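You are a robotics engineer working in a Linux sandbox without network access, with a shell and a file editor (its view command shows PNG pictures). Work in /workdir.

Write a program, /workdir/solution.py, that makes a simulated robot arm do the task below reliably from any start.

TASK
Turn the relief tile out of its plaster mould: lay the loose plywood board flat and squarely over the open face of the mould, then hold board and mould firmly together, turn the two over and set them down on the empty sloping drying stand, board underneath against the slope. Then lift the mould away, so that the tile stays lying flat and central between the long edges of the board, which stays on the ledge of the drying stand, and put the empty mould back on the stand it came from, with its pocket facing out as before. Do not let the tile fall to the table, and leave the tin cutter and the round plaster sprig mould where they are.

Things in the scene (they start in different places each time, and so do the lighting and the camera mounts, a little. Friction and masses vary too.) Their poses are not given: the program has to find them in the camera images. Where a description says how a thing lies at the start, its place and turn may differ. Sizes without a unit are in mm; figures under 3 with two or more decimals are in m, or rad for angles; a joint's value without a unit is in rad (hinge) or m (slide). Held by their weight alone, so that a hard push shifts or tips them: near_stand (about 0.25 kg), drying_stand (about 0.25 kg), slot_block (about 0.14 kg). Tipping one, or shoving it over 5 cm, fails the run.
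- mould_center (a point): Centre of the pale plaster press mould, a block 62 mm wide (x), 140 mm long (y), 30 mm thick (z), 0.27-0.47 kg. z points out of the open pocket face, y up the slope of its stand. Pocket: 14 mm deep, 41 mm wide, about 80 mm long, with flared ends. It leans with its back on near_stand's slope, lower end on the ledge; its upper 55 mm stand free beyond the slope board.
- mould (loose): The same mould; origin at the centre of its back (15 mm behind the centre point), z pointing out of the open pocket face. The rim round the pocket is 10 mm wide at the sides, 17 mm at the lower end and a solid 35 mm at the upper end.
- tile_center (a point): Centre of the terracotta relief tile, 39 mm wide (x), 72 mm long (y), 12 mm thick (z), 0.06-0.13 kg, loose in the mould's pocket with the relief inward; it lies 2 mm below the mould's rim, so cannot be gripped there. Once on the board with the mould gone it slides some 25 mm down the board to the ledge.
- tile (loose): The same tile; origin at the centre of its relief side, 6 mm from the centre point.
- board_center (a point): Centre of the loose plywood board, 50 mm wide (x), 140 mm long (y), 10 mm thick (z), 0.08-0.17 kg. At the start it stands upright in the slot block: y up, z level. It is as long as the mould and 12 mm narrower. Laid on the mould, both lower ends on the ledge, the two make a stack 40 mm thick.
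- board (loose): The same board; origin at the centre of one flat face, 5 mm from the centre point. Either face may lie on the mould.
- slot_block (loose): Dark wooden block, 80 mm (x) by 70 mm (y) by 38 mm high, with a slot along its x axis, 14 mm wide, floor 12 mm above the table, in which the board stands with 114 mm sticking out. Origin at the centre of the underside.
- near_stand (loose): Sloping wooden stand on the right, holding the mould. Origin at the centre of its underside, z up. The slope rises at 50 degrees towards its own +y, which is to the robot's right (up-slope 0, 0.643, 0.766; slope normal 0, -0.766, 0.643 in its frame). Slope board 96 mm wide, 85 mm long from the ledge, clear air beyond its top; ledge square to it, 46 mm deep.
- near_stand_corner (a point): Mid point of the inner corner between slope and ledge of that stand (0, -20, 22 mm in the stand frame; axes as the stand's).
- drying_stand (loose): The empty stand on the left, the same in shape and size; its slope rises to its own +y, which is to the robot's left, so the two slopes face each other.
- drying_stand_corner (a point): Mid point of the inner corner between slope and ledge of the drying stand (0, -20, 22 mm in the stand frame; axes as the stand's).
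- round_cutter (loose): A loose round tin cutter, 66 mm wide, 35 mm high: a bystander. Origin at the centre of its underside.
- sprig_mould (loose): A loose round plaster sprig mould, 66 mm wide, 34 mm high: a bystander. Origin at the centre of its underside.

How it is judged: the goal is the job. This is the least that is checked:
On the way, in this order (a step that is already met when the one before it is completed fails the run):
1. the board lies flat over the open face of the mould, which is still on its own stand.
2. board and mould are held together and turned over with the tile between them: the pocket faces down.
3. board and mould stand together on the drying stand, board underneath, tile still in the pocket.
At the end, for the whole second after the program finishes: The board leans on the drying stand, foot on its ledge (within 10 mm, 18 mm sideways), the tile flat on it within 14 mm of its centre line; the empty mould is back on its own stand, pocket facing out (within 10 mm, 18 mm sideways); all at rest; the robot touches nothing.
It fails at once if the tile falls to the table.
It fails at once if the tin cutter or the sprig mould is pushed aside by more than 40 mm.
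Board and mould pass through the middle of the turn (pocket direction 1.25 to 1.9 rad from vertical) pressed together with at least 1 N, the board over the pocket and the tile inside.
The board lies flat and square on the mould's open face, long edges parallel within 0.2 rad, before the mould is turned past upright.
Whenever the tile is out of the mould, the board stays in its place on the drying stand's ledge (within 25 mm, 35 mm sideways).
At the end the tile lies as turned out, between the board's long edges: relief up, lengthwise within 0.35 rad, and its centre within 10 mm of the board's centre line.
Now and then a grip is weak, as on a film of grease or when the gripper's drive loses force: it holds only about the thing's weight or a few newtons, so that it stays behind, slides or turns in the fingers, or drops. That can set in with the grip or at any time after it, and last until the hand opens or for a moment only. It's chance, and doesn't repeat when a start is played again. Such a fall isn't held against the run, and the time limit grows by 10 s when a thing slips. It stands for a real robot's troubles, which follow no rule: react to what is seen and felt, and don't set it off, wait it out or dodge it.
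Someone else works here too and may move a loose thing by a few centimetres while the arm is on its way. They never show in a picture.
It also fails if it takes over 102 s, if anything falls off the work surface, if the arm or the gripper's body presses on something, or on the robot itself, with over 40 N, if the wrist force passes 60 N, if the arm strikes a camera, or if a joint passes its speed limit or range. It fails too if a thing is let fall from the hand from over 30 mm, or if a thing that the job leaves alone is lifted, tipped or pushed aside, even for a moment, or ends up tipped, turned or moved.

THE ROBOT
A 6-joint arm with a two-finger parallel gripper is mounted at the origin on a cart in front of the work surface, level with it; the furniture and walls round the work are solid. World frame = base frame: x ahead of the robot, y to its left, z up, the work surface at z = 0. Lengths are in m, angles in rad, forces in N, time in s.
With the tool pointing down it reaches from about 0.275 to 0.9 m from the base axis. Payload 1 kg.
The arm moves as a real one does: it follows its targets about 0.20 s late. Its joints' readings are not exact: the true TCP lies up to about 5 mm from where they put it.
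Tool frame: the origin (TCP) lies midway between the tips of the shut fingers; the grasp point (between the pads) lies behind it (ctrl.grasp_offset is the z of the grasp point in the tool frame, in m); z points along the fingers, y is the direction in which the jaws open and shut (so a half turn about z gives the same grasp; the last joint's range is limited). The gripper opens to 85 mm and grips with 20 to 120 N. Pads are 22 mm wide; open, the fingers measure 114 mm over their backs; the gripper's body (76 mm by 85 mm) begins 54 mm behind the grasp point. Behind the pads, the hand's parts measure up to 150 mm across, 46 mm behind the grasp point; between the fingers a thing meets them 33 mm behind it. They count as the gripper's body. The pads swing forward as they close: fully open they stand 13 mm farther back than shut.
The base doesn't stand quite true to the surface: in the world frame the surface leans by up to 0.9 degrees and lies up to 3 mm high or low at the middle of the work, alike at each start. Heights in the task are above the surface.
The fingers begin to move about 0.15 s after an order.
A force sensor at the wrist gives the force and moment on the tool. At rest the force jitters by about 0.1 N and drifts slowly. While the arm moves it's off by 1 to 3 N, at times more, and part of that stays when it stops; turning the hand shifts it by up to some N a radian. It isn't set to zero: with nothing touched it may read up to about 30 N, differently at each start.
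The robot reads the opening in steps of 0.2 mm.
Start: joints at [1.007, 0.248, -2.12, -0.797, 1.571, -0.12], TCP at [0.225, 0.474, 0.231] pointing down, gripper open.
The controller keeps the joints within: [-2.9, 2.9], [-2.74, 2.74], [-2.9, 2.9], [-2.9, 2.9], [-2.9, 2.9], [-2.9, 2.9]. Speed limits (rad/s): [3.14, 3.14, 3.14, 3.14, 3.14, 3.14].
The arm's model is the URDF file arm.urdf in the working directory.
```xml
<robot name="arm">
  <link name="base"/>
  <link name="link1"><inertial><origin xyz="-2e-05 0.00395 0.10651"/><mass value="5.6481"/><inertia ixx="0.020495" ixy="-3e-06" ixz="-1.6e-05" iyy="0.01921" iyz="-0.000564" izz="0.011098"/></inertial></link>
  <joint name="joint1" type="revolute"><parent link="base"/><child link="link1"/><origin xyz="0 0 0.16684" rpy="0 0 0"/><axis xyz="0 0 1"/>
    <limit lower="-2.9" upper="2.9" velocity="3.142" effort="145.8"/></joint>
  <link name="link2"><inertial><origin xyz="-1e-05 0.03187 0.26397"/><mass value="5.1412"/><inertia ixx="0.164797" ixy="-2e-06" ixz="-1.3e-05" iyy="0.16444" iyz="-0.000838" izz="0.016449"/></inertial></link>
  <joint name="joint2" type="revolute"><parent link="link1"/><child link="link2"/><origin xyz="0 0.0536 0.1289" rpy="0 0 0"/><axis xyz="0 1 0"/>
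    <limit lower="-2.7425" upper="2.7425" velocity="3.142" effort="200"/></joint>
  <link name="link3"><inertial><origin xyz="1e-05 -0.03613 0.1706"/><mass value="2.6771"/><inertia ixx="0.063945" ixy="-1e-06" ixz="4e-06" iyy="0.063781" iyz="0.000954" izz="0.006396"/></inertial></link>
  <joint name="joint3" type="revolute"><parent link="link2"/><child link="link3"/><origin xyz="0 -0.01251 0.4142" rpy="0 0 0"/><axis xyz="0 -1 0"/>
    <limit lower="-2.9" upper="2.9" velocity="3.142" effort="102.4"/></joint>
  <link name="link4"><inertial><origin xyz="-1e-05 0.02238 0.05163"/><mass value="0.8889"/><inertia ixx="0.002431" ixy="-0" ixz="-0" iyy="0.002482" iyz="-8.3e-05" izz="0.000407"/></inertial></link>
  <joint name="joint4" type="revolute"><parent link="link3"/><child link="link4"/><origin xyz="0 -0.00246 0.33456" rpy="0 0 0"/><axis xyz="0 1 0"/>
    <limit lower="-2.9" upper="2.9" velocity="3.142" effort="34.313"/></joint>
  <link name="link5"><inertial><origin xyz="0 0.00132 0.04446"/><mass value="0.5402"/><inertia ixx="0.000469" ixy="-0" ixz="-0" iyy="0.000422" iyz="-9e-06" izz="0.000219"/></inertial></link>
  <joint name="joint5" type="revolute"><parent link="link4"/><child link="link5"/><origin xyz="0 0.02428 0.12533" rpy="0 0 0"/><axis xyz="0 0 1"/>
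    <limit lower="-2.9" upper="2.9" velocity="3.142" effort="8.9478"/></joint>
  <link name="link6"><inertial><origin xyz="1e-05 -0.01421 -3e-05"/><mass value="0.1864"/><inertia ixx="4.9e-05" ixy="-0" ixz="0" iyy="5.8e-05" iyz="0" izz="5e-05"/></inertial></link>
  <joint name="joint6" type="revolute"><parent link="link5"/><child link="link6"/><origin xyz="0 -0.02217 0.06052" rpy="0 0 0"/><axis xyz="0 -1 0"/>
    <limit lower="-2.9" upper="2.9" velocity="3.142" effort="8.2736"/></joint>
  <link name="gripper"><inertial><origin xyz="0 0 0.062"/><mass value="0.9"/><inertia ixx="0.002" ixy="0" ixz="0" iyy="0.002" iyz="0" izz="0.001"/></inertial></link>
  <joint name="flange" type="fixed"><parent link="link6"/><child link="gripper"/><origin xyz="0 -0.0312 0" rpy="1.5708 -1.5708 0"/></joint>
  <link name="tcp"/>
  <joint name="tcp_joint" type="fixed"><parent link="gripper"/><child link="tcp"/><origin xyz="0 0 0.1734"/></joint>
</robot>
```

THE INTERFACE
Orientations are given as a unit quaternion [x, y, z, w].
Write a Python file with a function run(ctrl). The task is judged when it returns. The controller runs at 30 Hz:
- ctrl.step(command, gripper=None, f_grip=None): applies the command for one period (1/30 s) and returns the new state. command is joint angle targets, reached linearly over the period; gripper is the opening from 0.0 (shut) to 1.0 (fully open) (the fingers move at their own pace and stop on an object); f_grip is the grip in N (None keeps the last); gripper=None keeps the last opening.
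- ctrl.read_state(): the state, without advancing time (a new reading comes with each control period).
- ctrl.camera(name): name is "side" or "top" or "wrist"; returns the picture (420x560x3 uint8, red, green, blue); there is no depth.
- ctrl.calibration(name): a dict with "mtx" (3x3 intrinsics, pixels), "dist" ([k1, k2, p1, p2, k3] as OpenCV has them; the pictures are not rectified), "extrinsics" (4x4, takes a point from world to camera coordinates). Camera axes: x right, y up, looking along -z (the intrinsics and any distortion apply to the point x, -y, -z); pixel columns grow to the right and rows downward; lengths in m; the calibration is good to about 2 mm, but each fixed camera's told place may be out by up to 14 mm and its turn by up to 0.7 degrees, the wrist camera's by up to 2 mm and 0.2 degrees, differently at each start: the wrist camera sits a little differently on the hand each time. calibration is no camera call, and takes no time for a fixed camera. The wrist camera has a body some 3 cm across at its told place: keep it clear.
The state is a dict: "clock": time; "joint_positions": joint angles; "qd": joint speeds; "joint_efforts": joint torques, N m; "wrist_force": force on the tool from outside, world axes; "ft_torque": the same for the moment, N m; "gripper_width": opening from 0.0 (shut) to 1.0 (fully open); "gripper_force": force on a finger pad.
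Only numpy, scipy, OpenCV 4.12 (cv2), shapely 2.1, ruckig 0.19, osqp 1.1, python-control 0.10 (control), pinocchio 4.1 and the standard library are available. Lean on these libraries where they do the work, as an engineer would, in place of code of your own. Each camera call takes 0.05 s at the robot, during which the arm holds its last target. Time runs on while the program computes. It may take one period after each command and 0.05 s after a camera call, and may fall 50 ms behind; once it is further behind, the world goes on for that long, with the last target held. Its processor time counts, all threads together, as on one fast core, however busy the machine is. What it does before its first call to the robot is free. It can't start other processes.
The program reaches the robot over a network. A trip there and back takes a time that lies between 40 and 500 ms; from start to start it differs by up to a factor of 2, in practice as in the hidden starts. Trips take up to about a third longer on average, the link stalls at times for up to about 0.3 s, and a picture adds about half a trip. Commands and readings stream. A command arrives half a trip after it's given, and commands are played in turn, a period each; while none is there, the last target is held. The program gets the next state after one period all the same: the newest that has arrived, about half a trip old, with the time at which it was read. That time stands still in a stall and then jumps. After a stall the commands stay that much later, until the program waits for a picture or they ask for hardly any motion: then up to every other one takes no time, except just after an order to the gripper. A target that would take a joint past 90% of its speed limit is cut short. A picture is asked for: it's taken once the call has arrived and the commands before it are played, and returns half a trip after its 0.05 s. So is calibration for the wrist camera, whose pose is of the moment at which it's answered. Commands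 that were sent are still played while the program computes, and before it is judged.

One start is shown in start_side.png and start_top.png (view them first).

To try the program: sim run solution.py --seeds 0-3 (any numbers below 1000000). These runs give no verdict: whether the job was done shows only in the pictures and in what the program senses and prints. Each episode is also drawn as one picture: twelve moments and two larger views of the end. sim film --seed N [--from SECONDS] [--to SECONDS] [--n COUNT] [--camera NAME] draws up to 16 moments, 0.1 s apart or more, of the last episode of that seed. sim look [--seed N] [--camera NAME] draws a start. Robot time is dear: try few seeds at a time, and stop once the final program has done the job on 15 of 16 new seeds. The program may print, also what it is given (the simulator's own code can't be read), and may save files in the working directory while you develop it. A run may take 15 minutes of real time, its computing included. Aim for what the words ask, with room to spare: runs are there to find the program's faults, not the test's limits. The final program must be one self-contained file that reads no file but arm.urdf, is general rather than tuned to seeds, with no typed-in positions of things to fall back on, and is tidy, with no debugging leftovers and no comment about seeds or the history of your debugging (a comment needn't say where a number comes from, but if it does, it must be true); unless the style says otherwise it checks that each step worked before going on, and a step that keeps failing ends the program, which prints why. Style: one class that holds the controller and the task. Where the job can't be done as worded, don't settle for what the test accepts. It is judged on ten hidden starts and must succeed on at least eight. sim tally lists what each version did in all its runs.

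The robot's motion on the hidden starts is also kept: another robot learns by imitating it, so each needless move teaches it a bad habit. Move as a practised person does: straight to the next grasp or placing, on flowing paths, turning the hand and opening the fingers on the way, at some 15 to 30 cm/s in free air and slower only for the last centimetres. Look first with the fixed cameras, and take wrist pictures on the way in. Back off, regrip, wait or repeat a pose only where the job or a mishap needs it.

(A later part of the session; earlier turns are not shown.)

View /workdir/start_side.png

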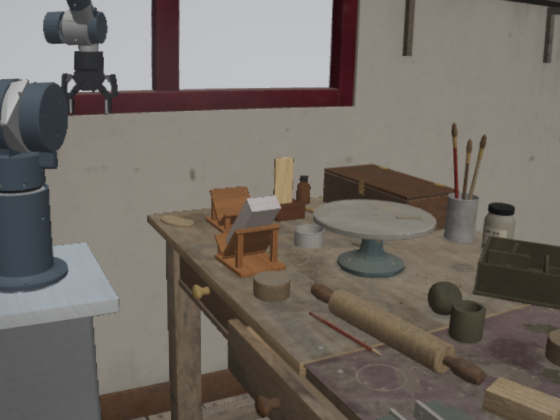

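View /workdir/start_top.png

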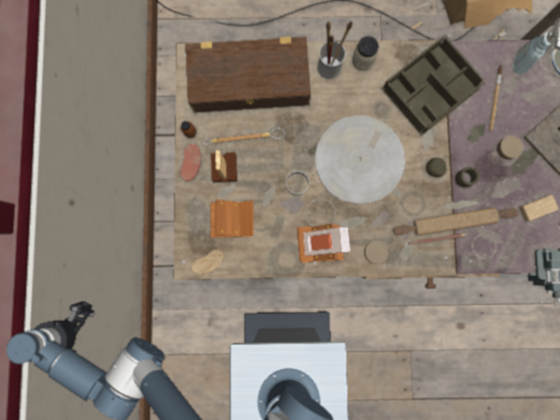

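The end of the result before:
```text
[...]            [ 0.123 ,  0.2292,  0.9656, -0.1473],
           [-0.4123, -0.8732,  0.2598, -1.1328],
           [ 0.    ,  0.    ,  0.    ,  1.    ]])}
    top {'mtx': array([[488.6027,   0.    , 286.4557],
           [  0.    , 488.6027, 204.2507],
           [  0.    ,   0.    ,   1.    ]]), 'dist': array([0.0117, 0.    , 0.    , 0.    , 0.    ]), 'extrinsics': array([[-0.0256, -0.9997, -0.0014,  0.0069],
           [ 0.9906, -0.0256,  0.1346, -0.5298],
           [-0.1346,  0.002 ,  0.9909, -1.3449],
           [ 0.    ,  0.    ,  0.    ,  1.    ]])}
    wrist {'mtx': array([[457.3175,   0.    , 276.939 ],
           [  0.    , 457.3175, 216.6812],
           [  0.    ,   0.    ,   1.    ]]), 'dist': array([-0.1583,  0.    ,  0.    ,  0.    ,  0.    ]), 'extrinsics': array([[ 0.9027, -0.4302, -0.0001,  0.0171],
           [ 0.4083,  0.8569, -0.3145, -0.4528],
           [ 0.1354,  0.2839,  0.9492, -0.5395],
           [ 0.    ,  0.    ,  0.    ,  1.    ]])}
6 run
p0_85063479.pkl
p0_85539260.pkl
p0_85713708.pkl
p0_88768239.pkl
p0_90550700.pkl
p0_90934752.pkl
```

```bash
cd /workdir; i=0; for n in 90550700 85713708 90934752 88768239 85539260 85063479; do mv data/p0_$n.pkl data/fix_$i.pkl; i=$((i+1)); done
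cat > dev/v.py <<'E'
import pickle,cv2,numpy as np
T=[];S=[]
for i in range(6):
    d=pickle.load(open(f'data/fix_{i}.pkl','rb'))
    T.append(cv2.resize(d['top'][125:285,175:405],None,fx=3,fy=3,interpolation=cv2.INTER_CUBIC))
    S.append(cv2.resize(d['side'][130:300,170:370],None,fx=3,fy=3,interpolation=cv2.INTER_CUBIC))
for n,L in (('T',T),('S',S)):
    cv2.imwrite(f'pics/{n}.png',np.vstack([np.hstack(L[:3]),np.hstack(L[3:])])[...,::-1])
E
python dev/v.py
```

View /workdir/pics/T.png

View /workdir/pics/S.png

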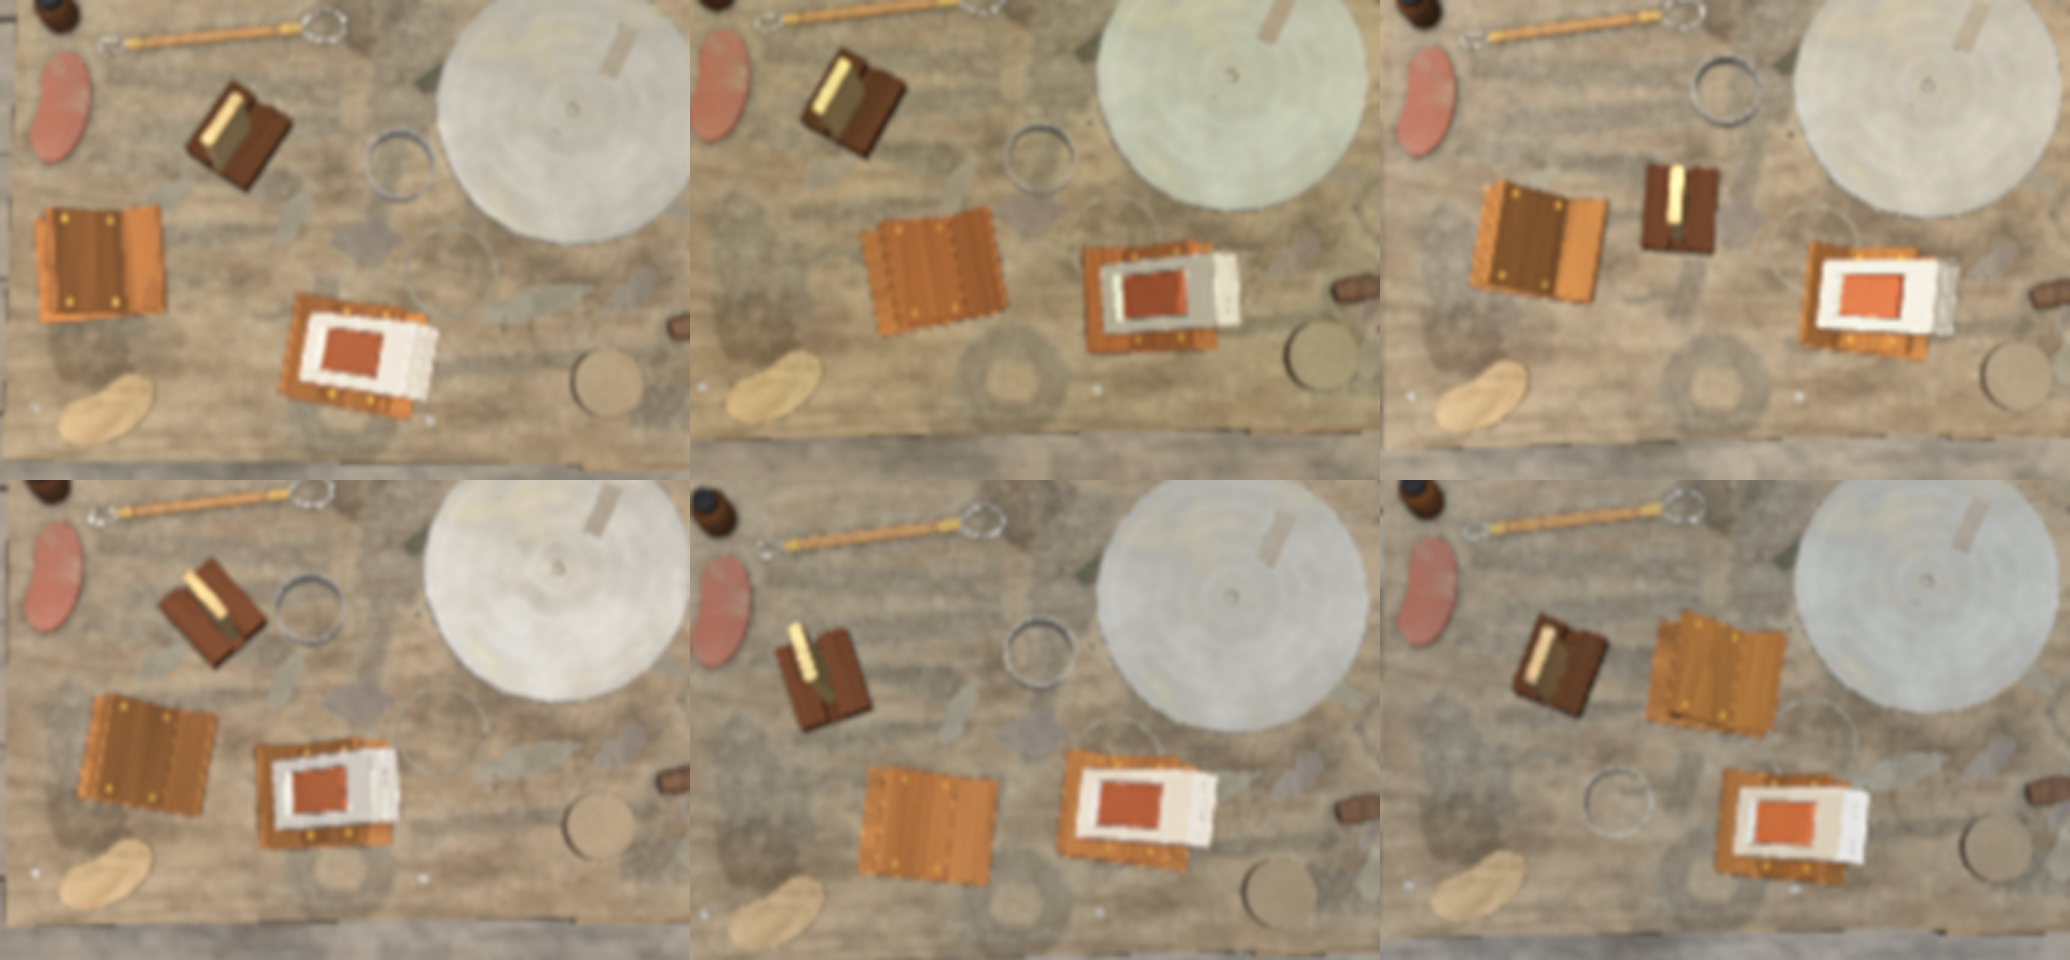

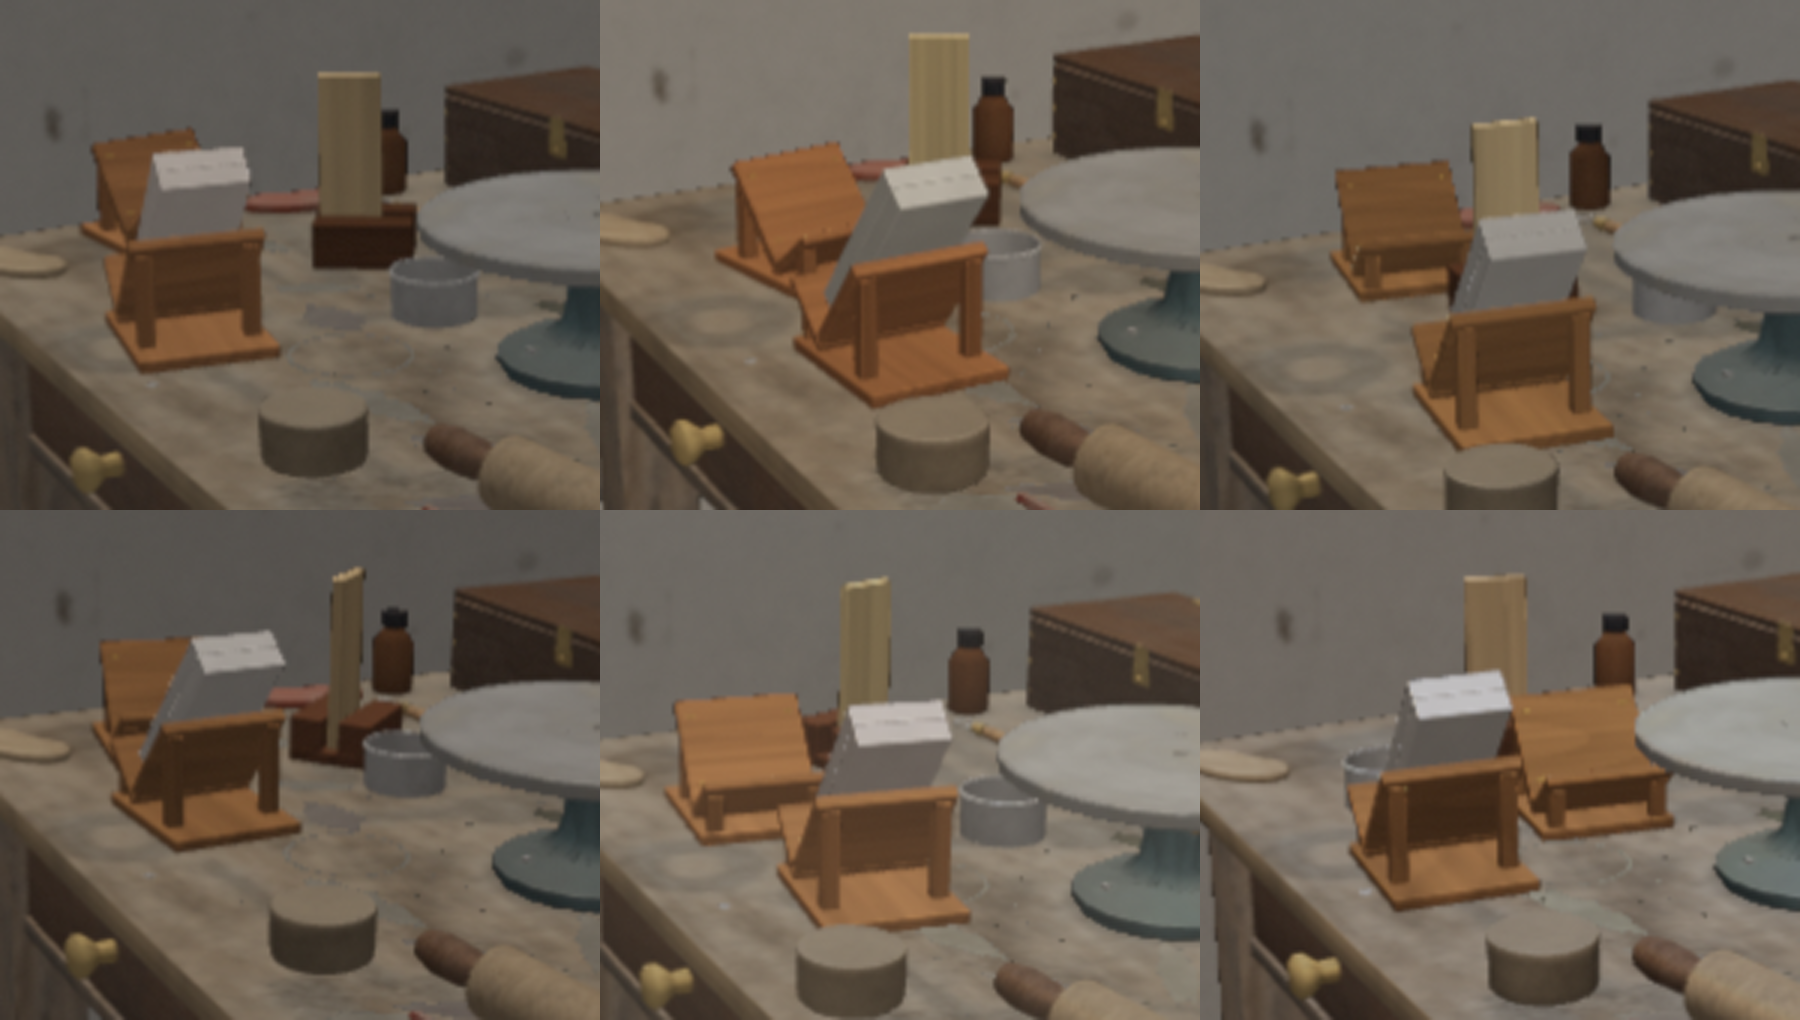

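```bash
cd /workdir; cat > dev/k.py <<'E'
import pickle,cv2,numpy as np,pinocchio as pin
np.set_printoptions(precision=4,suppress=True)
m=pin.buildModelFromUrdf('arm.urdf');D=m.createData();f=m.getFrameId('tcp')
def fk(q): pin.framesForwardKinematics(m,D,q); return D.oMf[f].homogeneous.copy()
F=np.diag([1,-1,-1,1.])
for i in range(3):
    d=pickle.load(open(f'data/fix_{i}.pkl','rb'))
    T=fk(d['state']['joint_positions'])
    C=np.linalg.inv(F@d['wrist_cal']['extrinsics'])
    print(np.linalg.inv(T)@C)
print(T)
for c in('top','side'): print(np.linalg.inv(F@d[c+'_cal']['extrinsics']))
def back(cal,px,z):
    C=np.linalg.inv(F@cal['extrinsics']);p=cv2.undistortPoints(np.array([[px]],float),cal['mtx'],cal['dist'])[0,0]
    r=C[:3,:3]@[*p,1];return C[:3,3]+r*(z-C[2,3])/r[2]
pts=[[(100,263),(355,355),(240,135)],[(935-690,272),(1155-690,295),(853-690,103)],[(1540-1380,243),(1872-1380,298),(1680-1380,208)],[(148,755-480),(325,793-480),(212,612-480)],[(928-690,825-480),(1130-690,808-480),(825-690,680-480)],[(1715-1380,675-480),(1785-1380,825-480),(1560-1380,665-480)]]
for i in range(6):
    d=pickle.load(open(f'data/fix_{i}.pkl','rb'))
    print([back(d['top_cal'],(175+x/3,125+y/3),.04)[:2] for x,y in pts[i]])
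d=pickle.load(open(f'data/fix_0.pkl','rb'))
print(back(d['top_cal'],(175+572/3,125+108/3),.09),back(d['top_cal'],(175+437/3,125+108/3),.09))
E
python dev/k.py
```

```text
[[-0.0008 -0.9531 -0.3025  0.0772]
 [ 1.     -0.0012  0.001  -0.0162]
 [-0.0013 -0.3025  0.9531 -0.1433]
 [ 0.      0.      0.      1.    ]]
[[-0.0008 -0.9531 -0.3025  0.0772]
 [ 1.     -0.0012  0.001  -0.0162]
 [-0.0013 -0.3025  0.9531 -0.1433]
 [ 0.      0.      0.      1.    ]]
[[-0.0008 -0.9531 -0.3025  0.0772]
 [ 1.     -0.0012  0.001  -0.0162]
 [-0.0013 -0.3025  0.9531 -0.1433]
 [ 0.      0.      0.      1.    ]]
[[ 0.4294  0.9031 -0.0068  0.2231]
 [ 0.903  -0.4294 -0.0107  0.4703]
 [-0.0126 -0.0015 -0.9999  0.2274]
 [ 0.      0.      0.      1.    ]]
[[-0.0304 -0.9918  0.1241  0.3577]
 [-0.9995  0.0316  0.0075 -0.0115]
 [-0.0114 -0.1238 -0.9922  1.4152]
 [ 0.      0.      0.      1.    ]]
[[ 0.8937 -0.1195  0.4324 -0.0389]
 [-0.4485 -0.2219  0.8658 -1.1409]
 [-0.0075 -0.9677 -0.2519  0.4378]
 [ 0.      0.      0.      1.    ]]
[array([0.5198, 0.2261]), array([ 0.4341, -0.0094]), array([0.6397, 0.0972])]
[array([0.469 , 0.0843]), array([ 0.4441, -0.1163]), array([0.6273, 0.1582])]
[array([0.5299, 0.164 ]), array([ 0.4679, -0.1473]), array([0.5591, 0.0306])]
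[array([0.4865, 0.1649]), array([ 0.4488, -0.0005]), array([0.6215, 0.1045])]
[array([0.4438, 0.0832]), array([ 0.4523, -0.1005]), array([0.5803, 0.1738])]
[array([ 0.5699, -0.0084]), array([ 0.427 , -0.0698]), array([0.5832, 0.1376])]
[ 0.6536 -0.2055  0.09  ] [ 0.6541 -0.0838  0.09  ]
```

```bash
cd /workdir; cat > dev/probe1.py <<'E'
import numpy as np, pickle, pinocchio as pin, cv2
from scipy.spatial.transform import Rotation as Rot
m=pin.buildModelFromUrdf('arm.urdf');D=m.createData();f=m.getFrameId('tcp')
def fk(q): pin.framesForwardKinematics(m,D,q); return D.oMf[f].homogeneous.copy()
def ik(T,q):
    q=q.copy()
    for _ in range(50):
        A=fk(q);e=np.r_[T[:3,3]-A[:3,3],pin.log3(T[:3,:3]@A[:3,:3].T)]
        if np.linalg.norm(e)<1e-6:break
        J=pin.computeFrameJacobian(m,D,q,f,pin.LOCAL_WORLD_ALIGNED)
        dq=np.linalg.solve(J,e);q+=dq*min(1,.3/np.abs(dq).max())
    return q
def pose(p,x,z):
    T=np.eye(4);T[:3,0]=x;T[:3,2]=z;T[:3,1]=np.cross(z,x);T[:3,3]=p;return T
def run(ctrl):
    log=[];shots=[]
    q=ctrl.read_state()['joint_positions'].copy()
    def go(T,dur,g=None):
        nonlocal q
        q1=ik(T,q);q0=q;n=int(dur*30)
        for i in range(1,n+16):
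            t=min(1,i/n);q=q0+(q1-q0)*(10*t**3-15*t**4+6*t**5)
            log.append((q.copy(),ctrl.step(q,g)))
        im=ctrl.camera('wrist');s=ctrl.read_state();cal=ctrl.calibration('wrist')
        shots.append((im,cal,s,q.copy()));print(np.round(q,3),np.round(s['joint_positions']-q,4))
    for i in range(15): log.append((q.copy(),ctrl.step(q)))
    dry=np.array([.5198,.2261,0]);near=np.array([.4341,-.0094,0]);b=np.array([.6397,.0972,0])
    X,Y,Z=np.eye(3);u=np.array([0,-.643,.766]);n=np.array([0,.766,.643]);u2=u*[1,-1,1];n2=n*[1,-1,1]
    go(pose(dry+Z*.17,X,-Z),2.5)
    go(pose(dry+Z*.02+u2*.17,X,-u2),2)
    go(pose(dry+Z*.02+u2*.17,-n2,-u2),2)
    go(pose(dry+Z*.05+u2*.15,n2,-u2),3)
    go(pose(b+Z*.22,X,-Z),2)
    go(pose(b+Z*.2,np.array([.55,.835,0]),-Z),1.5)
    go(pose(near+Z*.22,Y,-Z),2)
    go(pose(near+Z*.05+u*.17,n,-u),2)
    go(pose(near+Z*.03+u*.18,X,-u),2)
    go(pose(near+Z*.03+u*.18,X,-u),.3,0.)
    pickle.dump((log,shots),open('data/p1.pkl','wb'))
E
sim run dev/probe1.py --seeds 0
cat > dev/v.py <<'E'
import pickle,cv2,numpy as np
log,shots=pickle.load(open('data/p1.pkl','rb'))
L=[s[0] for s in shots];L+= [L[0]*0]*2
cv2.imwrite(f'pics/W.png',np.vstack([np.hstack(L[i:i+3]) for i in (0,3,6,9)])[...,::-1])
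E
python dev/v.py
```

View /workdir/pics/W.png

```text
seed 0: ran (32.03 s)
  peaks (forces smoothed over 0.04 s; joint_speed as a share of its limit): {'wrist_N': 1.06, 'joint_speed': 0.67}
  printed:
    [ 0.299  0.454 -2.062 -0.945  1.571  0.299] [ 0.0001 -0.     -0.      0.      0.      0.    ]
    [ 0.658  0.715 -1.495 -0.165  1.037  0.79 ] [-0.0001 -0.     -0.0001 -0.0001  0.0001  0.    ]
    [ 0.658  0.715 -1.495 -0.165  1.037 -0.781] [-0. -0.  0.  0.  0.  0.]
    [ 0.643  0.678 -1.519 -0.16   1.03   2.346] [ 0.      0.0001  0.0001 -0.     -0.0001 -0.    ]
    [ 0.053  0.502 -1.755 -0.686  1.571  0.053] [ 0.0002 -0.0004  0.      0.0004 -0.0003  0.0001]
    [ 0.053  0.534 -1.776 -0.739  1.571 -0.935] [-0.     -0.0001  0.     -0.     -0.     -0.    ]
    [-0.167  0.085 -2.384 -0.898  1.571 -1.738] [ 0.      0.0001  0.0001 -0.     -0.     -0.    ]
    [-0.671  0.294 -2.131 -0.373  2.098 -2.374] [ 0.0004 -0.0002 -0.0001 -0.0002 -0.0002  0.0001]
    [-0.681  0.326 -2.134 -0.402  2.094 -0.814] [ 0.      0.      0.0004  0.0004  0.0002 -0.0001]
    [-0.681  0.326 -2.134 -0.402  2.094 -0.814] [ 0. -0.  0. -0. -0.  0.]
seed 0 drawn, picture: /workdir/pics/film_7_0.png
1 run
```

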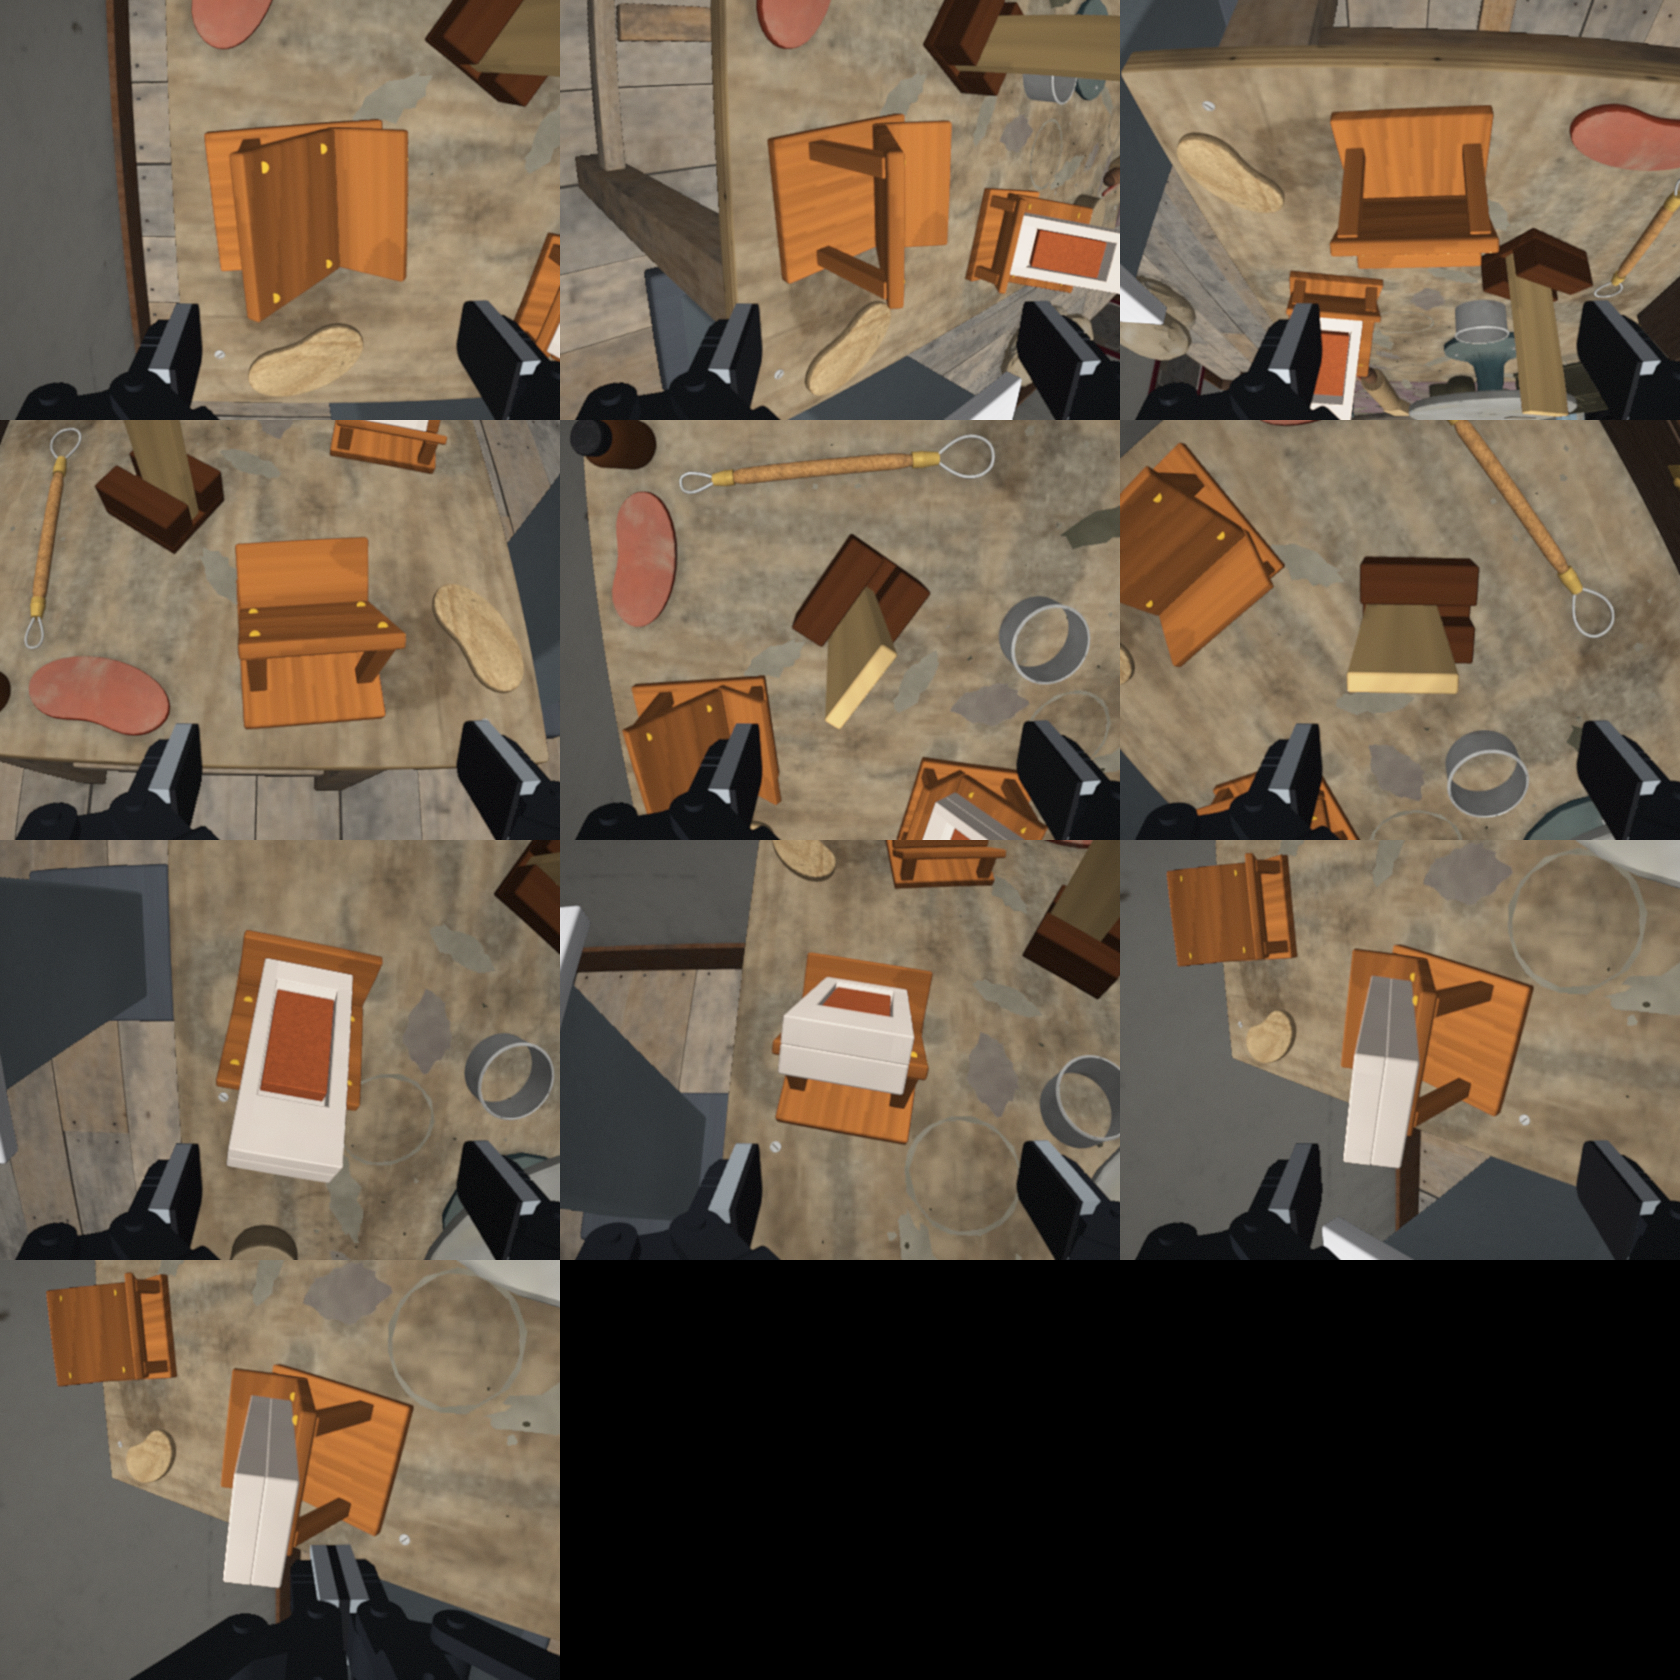

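```bash
cd /workdir; cat > dev/v.py <<'E'
import pickle,cv2,numpy as np
log,shots=pickle.load(open('data/p1.pkl','rb'))
L=[cv2.resize(shots[i][0][y:y+250,x:x+250],None,fx=3.2,fy=3.2,interpolation=cv2.INTER_CUBIC) for i,x,y in [(0,180,90),(1,180,80),(3,190,90),(6,170,90)]]
L+=[cv2.resize(shots[8][0][y:y+125,x:x+125],None,fx=6.4,fy=6.4,interpolation=cv2.INTER_CUBIC) for x,y in [(45,5)]]
L+=[cv2.resize(shots[8][0][y:y+250,x:x+250],None,fx=3.2,fy=3.2,interpolation=cv2.INTER_CUBIC) for x,y in [(190,90)]]
cv2.imwrite(f'pics/W.png',np.vstack([np.hstack(L[i:i+3]) for i in (0,3)])[...,::-1])
import numpy as np
np.set_printoptions(precision=3,suppress=True,linewidth=150)
for q,s in log[:60:2]: print(s['clock'],q[0],s['joint_positions'][0],s['wrist_force'])
for q,s in log[-26:]: print(s['clock'],s['gripper_width'],s['gripper_force'])
E
python dev/v.py
```

View /workdir/pics/W.png

```text
0.0 1.0068261845016369 1.0068261845016369 [  6.879  13.492 -22.616]
0.0 1.0068261845016369 1.0068261845016369 [  6.879  13.492 -22.616]
0.0667 1.0068261845016369 1.006829697052787 [  6.933  13.534 -22.597]
0.1333 1.0068261845016369 1.0068200406951804 [  6.829  13.393 -22.521]
0.1917 1.0068261845016369 1.0068271644776412 [  6.885  13.534 -22.598]
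0.25 1.0068261845016369 1.0068213907297485 [  6.85   13.44  -22.583]
0.325 1.0068261845016369 1.006827373724811 [  6.841  13.564 -22.484]
0.3917 1.0068261845016369 1.006829355909634 [  6.689  13.445 -22.505]
0.475 1.0066972855428948 1.0068143396617937 [  6.908  13.344 -22.735]
0.5333 1.0058365657522008 1.0068305017195855 [  6.823  13.612 -22.605]
0.5833 1.0036234376282809 1.0068200337552626 [  6.731  13.506 -22.8  ]
0.6417 0.9995524122514128 1.0068268569190515 [  6.813  13.583 -22.578]
0.7167 0.993226227726317 1.0068293018130106 [  6.81   13.482 -22.602]
0.7917 0.9843489776250507 1.0068242576944435 [  6.873  13.551 -22.706]
0.85 0.9727192394298995 1.0068266872516223 [  6.884  13.471 -22.567]
0.9333 0.9582232029762697 1.0064858934156 [  6.581  13.562 -22.914]
0.9833 0.9408277988955815 1.0052333894957404 [  6.628  13.469 -22.811]
1.05 0.9205738270581609 1.0022775156756945 [  6.504  13.693 -22.55 ]
1.1167 0.8975690850161322 0.9971263315660683 [  6.269  13.893 -22.563]
1.2083 0.8719814964463104 0.9862338679509789 [  6.939  14.109 -22.801]
1.275 0.8440322395930946 0.9752270259748831 [  6.134  13.567 -22.78 ]
1.3167 0.813988875711359 0.9669562433083297 [  5.842  13.667 -22.875]
1.4083 0.7821584775093463 0.9450367318142976 [  6.51   14.355 -22.931]
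1.4583 0.7488807575915601 0.9308820704737463 [  6.737  13.519 -23.062]
1.5417 0.7145211969016572 0.9039630996103702 [  6.62   14.43  -22.604]
1.5833 0.67946417316534 0.8890645920947369 [  6.809  14.256 -22.254]
1.65 0.6441060893332491 0.8632540241520069 [  7.27   14.192 -21.732]
1.725 0.6088485020238559 0.8315610228630644 [  7.706  14.241 -22.846]
1.8 0.5740912499663546 0.7973943189143695 [  6.784  14.051 -22.848]
1.8417 0.5402255824435553 0.7775048837815293 [  7.881  13.49  -22.787]
28.4167 0.9998009367681499 0.0
28.4167 0.9998009367681499 0.0
29.2333 0.9998009367681499 0.0
29.25 0.9998009367681499 0.0
29.2833 0.9998009367681499 0.0
29.3583 0.9998009367681499 0.0
29.3833 0.9998009367681499 0.0
29.4167 0.9998009367681499 0.0
29.45 0.9998009367681499 0.0
29.4917 0.9998009367681499 0.0
29.525 0.9998009367681499 0.0
29.5333 0.9998009367681499 0.0
29.5583 0.9998009367681499 0.0
29.6167 0.9346370023419204 0.0
29.65 0.8843676814988289 0.0
29.6833 0.830374707259953 0.0
29.7167 0.7763817330210773 0.0
29.7417 0.733559718969555 0.0
29.775 0.6777049180327869 0.0
29.825 0.59019906323185 0.0
29.85 0.5455152224824356 0.0
29.8833 0.48407494145199054 0.0
29.9167 0.4226346604215456 0.0
29.9583 0.3462997658079625 0.0
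29.9833 0.2997540983606557 0.0
30.0167 0.23645199063231848 0.0
```

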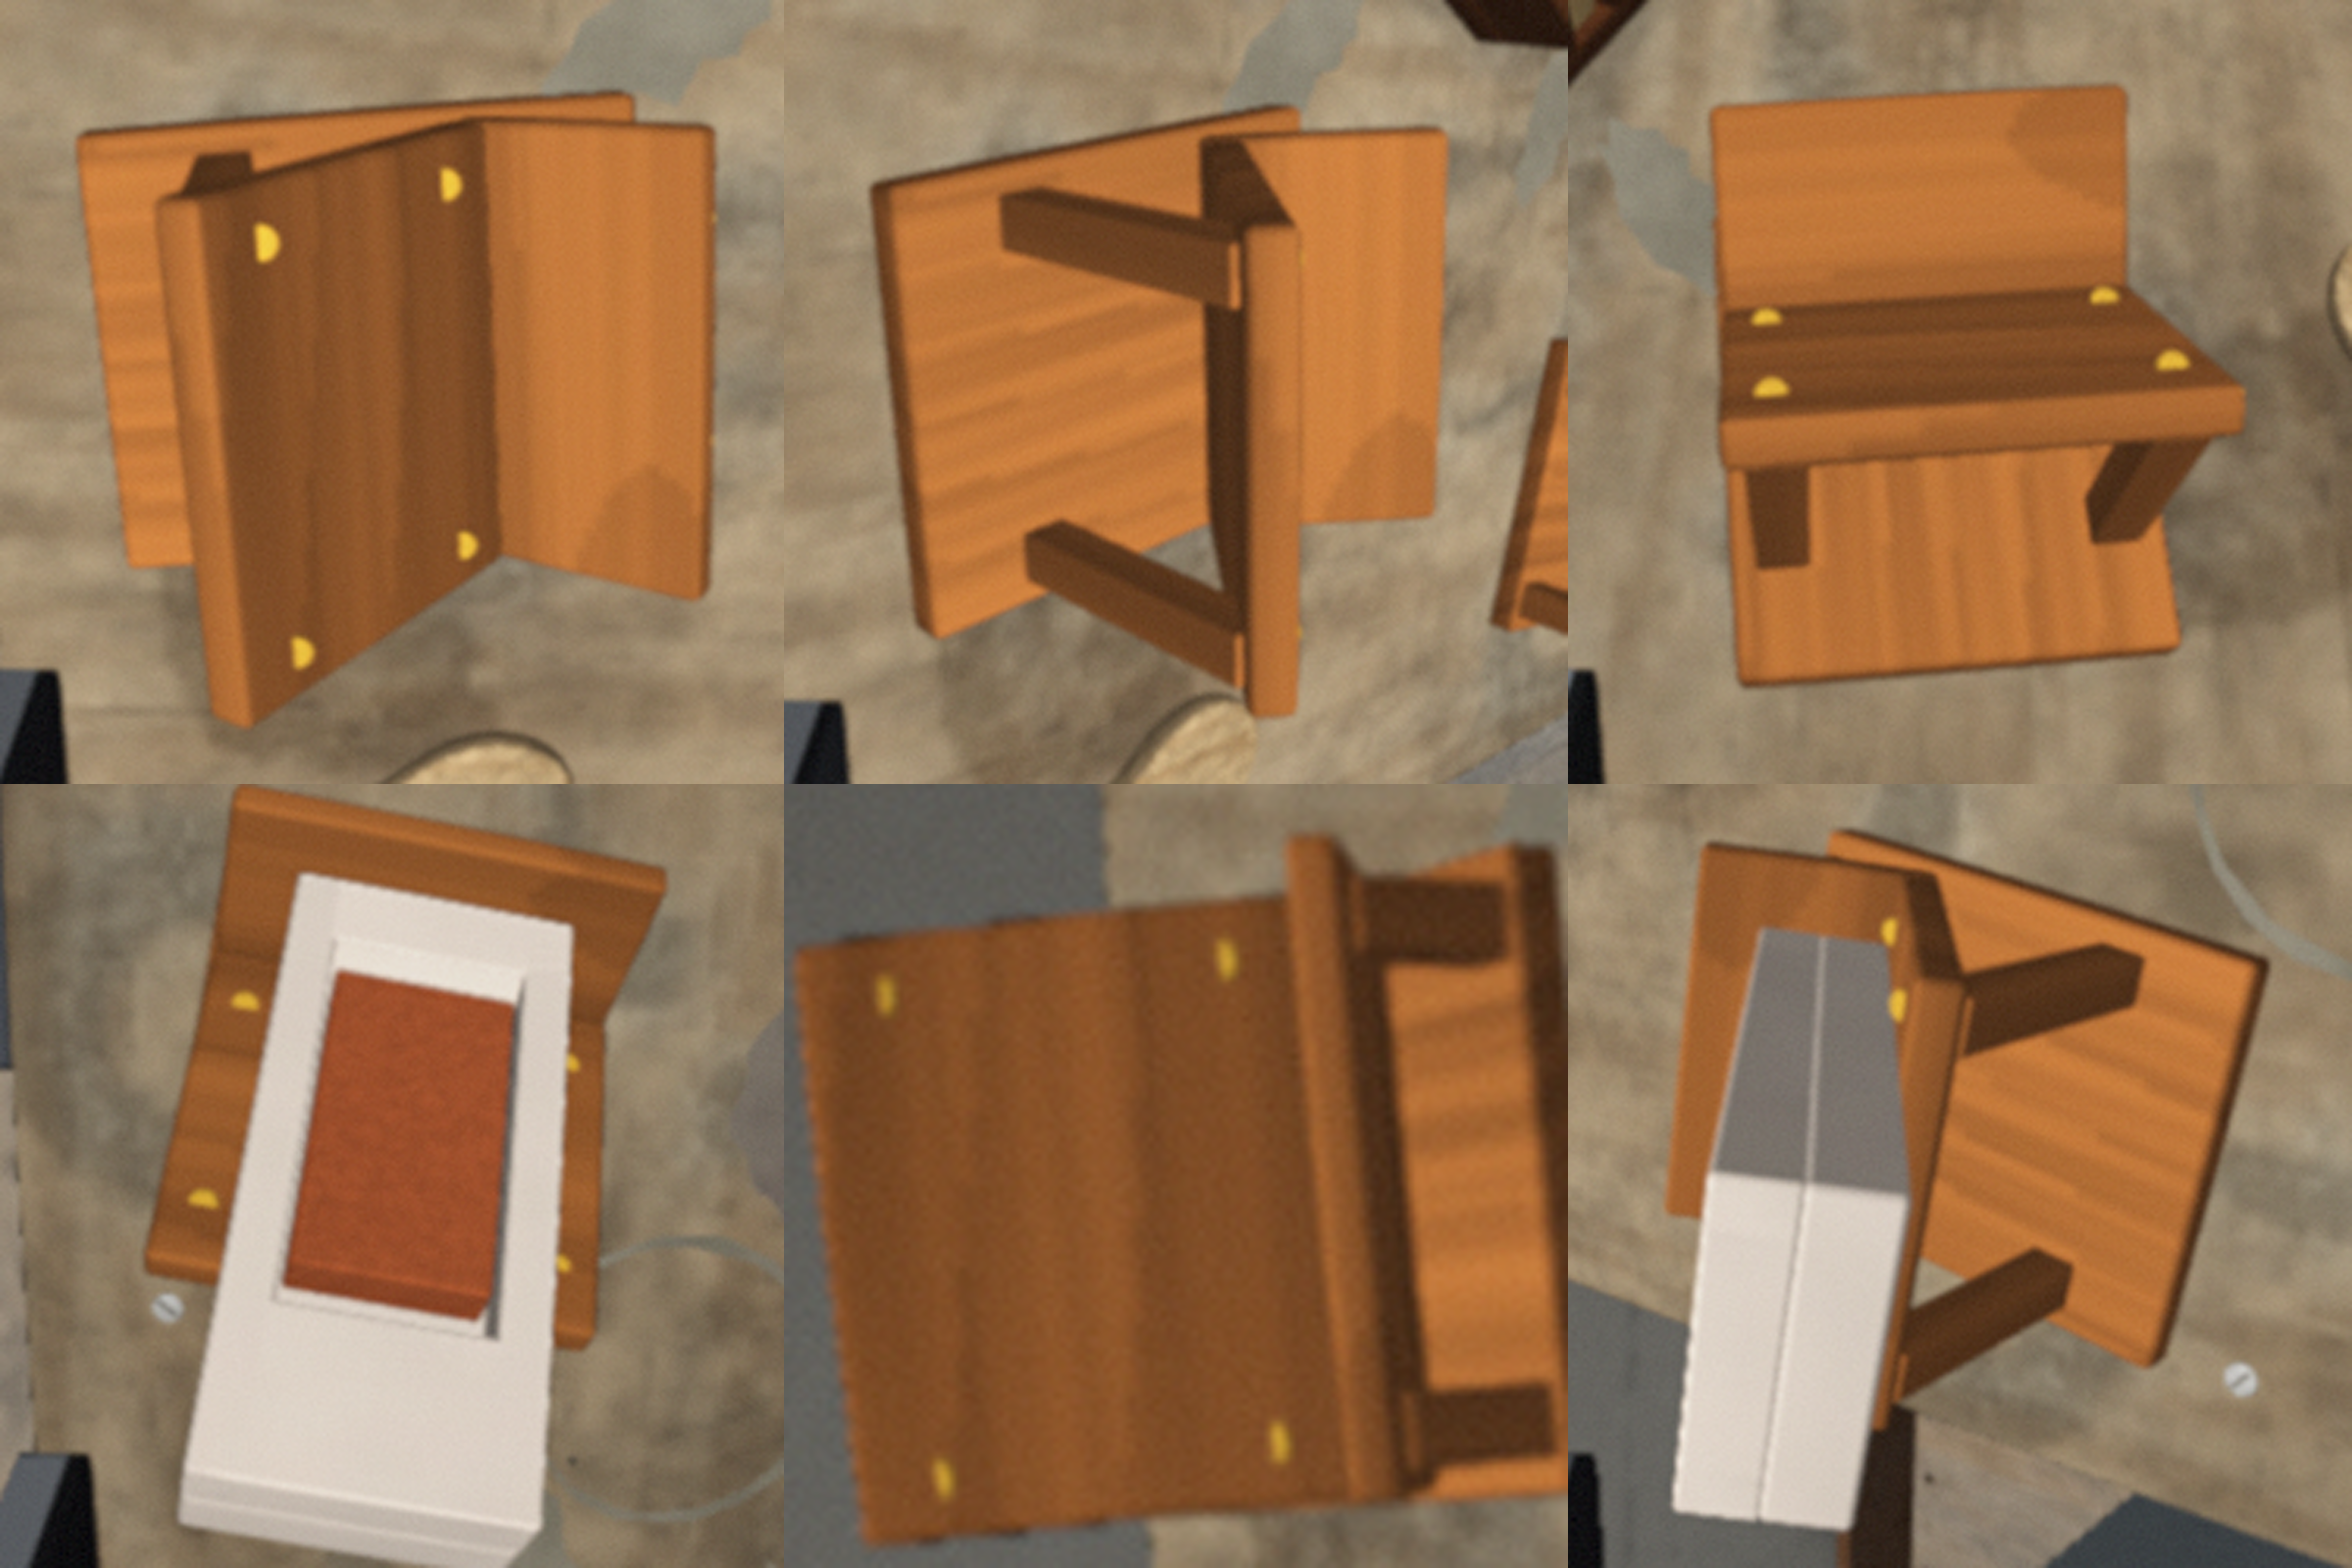

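```bash
cd /workdir; cat > dev/geo.py <<'E'
import pickle,cv2,numpy as np
from scipy.optimize import least_squares
from scipy.spatial.transform import Rotation as Rot
np.set_printoptions(precision=2,suppress=True,linewidth=150)
log,shots=pickle.load(open('data/p1.pkl','rb'))
F=np.diag([1,-1,-1,1.])
c,s=np.cos(np.radians(50)),np.sin(np.radians(50))
def S(x,u,n): return np.array([x,-20+u*c-n*s,22+u*s+n*c])
def px(tile,x,y,off,sc=3.136):
    return np.array([(x-784*(tile%3))/sc-.5+off[0],(y-784*(tile//3))/sc-.5+off[1]])
names='t tl bx by0 by1 bh px0 px1 py0 py1'.split()
g0=[8,6,48,-55,55,8,32,44,20,32]
def obs(g):
    t,tl,bx,by0,by1,bh,p0,p1,q0,q1=g
    o=(180,90);O=[]
    for P,p in [((bx,by1,bh),(78,135)),((bx,by0,bh),(634,95)),((-bx,by1,bh),(128,568)),(S(48,85,0),(202,198)),(S(-48,85,0),(252,727)),(S(48,0,0),(485,122)),(S(-48,0,0),(500,555)),(S(48,0,46),(712,127)),(S(-48,0,46),(703,600)),(S(48,85,-t),(156,202)),(S(-48,85,-t),(212,720)),((p1,q1,bh),(198,155)),((p1,q0,bh),(250,152))]: O.append((0,P,px(0,*p,o)))
    o=(180,80)
    for P,p in [((bx,by1,0),(870,188)),((-bx,by1,0),(918,622)),((-bx,by1,bh),(935,640)),((bx,by0,bh),(1298,108)),(S(48,85,0),(1298,225)),(S(-48,85,0),(1297,716)),(S(48,85,-t),(1245,230)),(S(-48,85,-t),(1250,717)),(S(48,0,46),(1448,129)),(S(-48,0,46),(1434,517)),((p1,q1,bh),(1001,195)),((p0,q1,bh),(1003,247)),((-p0,q1,bh),(1025,535)),((-p1,q1,bh),(1027,580)),((-p0,q0,bh),(1060,520))]: O.append((1,P,px(1,*p,o)))
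    o=(190,90)
    for P,p in [(S(48,0,46),(1711,107)),(S(-48,0,46),(2126,86)),(S(-48,0,0),(2126,286)),(S(-48,85,0),(2246,385)),(S(-48,85,-t),(2244,432)),(S(48,85,-t),(1724,468)),((bx,by1,bh),(1740,684)),((-bx,by1,bh),(2180,645)),((p1,q1,bh),(1758,568)),((p0,q1,bh),(1809,566)),((-p0,q1,bh),(2093,544)),((-p1,q1,bh),(2137,540))]: O.append((3,P,px(2,*p,o)))
    o=(45,5)
    for P,p in [(S(48,85,0),(795,950)),(S(-48,85,0),(866,1545)),(S(48,0,46),(1288,836)),(S(48,-tl,46),(1335,834)),((bx,by0,bh),(1510,846)),((bx,by0,0),(1552,850))]: O.append((8,P,px(4,*p,o,6.272)))
    return O
V=[0,1,3,8]
def res(x):
    g=x[:10];r=[]
    for v,P,p in obs(g):
        k=x[10+6*V.index(v):][:6]
        W=Rot.from_rotvec(k[3:]).apply(np.array(P,float))/1000+k[:3]/1000
        cal=shots[v][1];E=F@cal['extrinsics'];Q=E[:3,:3]@W+E[:3,3]
        r+=list(cv2.projectPoints(Q[None],np.zeros(3),np.zeros(3),cal['mtx'],cal['dist'])[0].ravel()-p)
    return np.array(r)
r=least_squares(res,np.r_[g0,np.tile([520,226,0,0,0,0],4)],x_scale='jac')
print(dict(zip(names,r.x[:10].round(1))));print(r.x[10:].reshape(4,6)*[1,1,1,57.3,57.3,57.3]);print(r.fun)
E
python dev/geo.py
```

```text
{'t': np.float64(9.4), 'tl': np.float64(6.8), 'bx': np.float64(49.5), 'by0': np.float64(-52.3), 'by1': np.float64(65.1), 'bh': np.float64(9.1), 'px0': np.float64(33.0), 'px1': np.float64(43.8), 'py0': np.float64(29.1), 'py1': np.float64(39.7)}
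[[515.03 221.65   2.39   0.79  -0.92   4.23]
 [513.54 221.18   1.86   0.14  -0.92   4.66]
 [514.51 224.73   0.16   0.51  -1.38   4.61]
 [516.36 228.21  -2.43   1.71  -0.17   5.02]]
[-0.79  0.35 -0.01 -0.13  0.17 -0.41 -0.46  0.68  0.52  1.75  1.69 -0.66  1.73  0.5  -2.54  0.64 -1.61  1.07  0.61 -1.66  0.9  -0.77  0.21 -0.51
 -0.29 -0.84 -0.68 -0.66 -0.82  0.58  1.15 -0.59  0.17  0.23  0.56  0.43  0.52 -0.24 -0.36 -0.32 -0.01  0.32 -0.14  0.66  0.3   0.32 -0.71  0.67
 -0.15  0.26 -0.23 -0.35  0.19 -1.09  0.23 -0.21 -0.46  1.    0.4   0.94  0.27 -0.86  0.34 -0.46  0.38  0.15 -0.19  0.34 -0.18 -0.96  0.01  0.08
  0.16  0.16 -0.95 -0.27 -0.17 -0.11  0.34  0.01 -0.18 -0.19  0.25  0.03  0.    0.06 -0.02 -0.27 -0.36  0.19  0.32  0.17]
```

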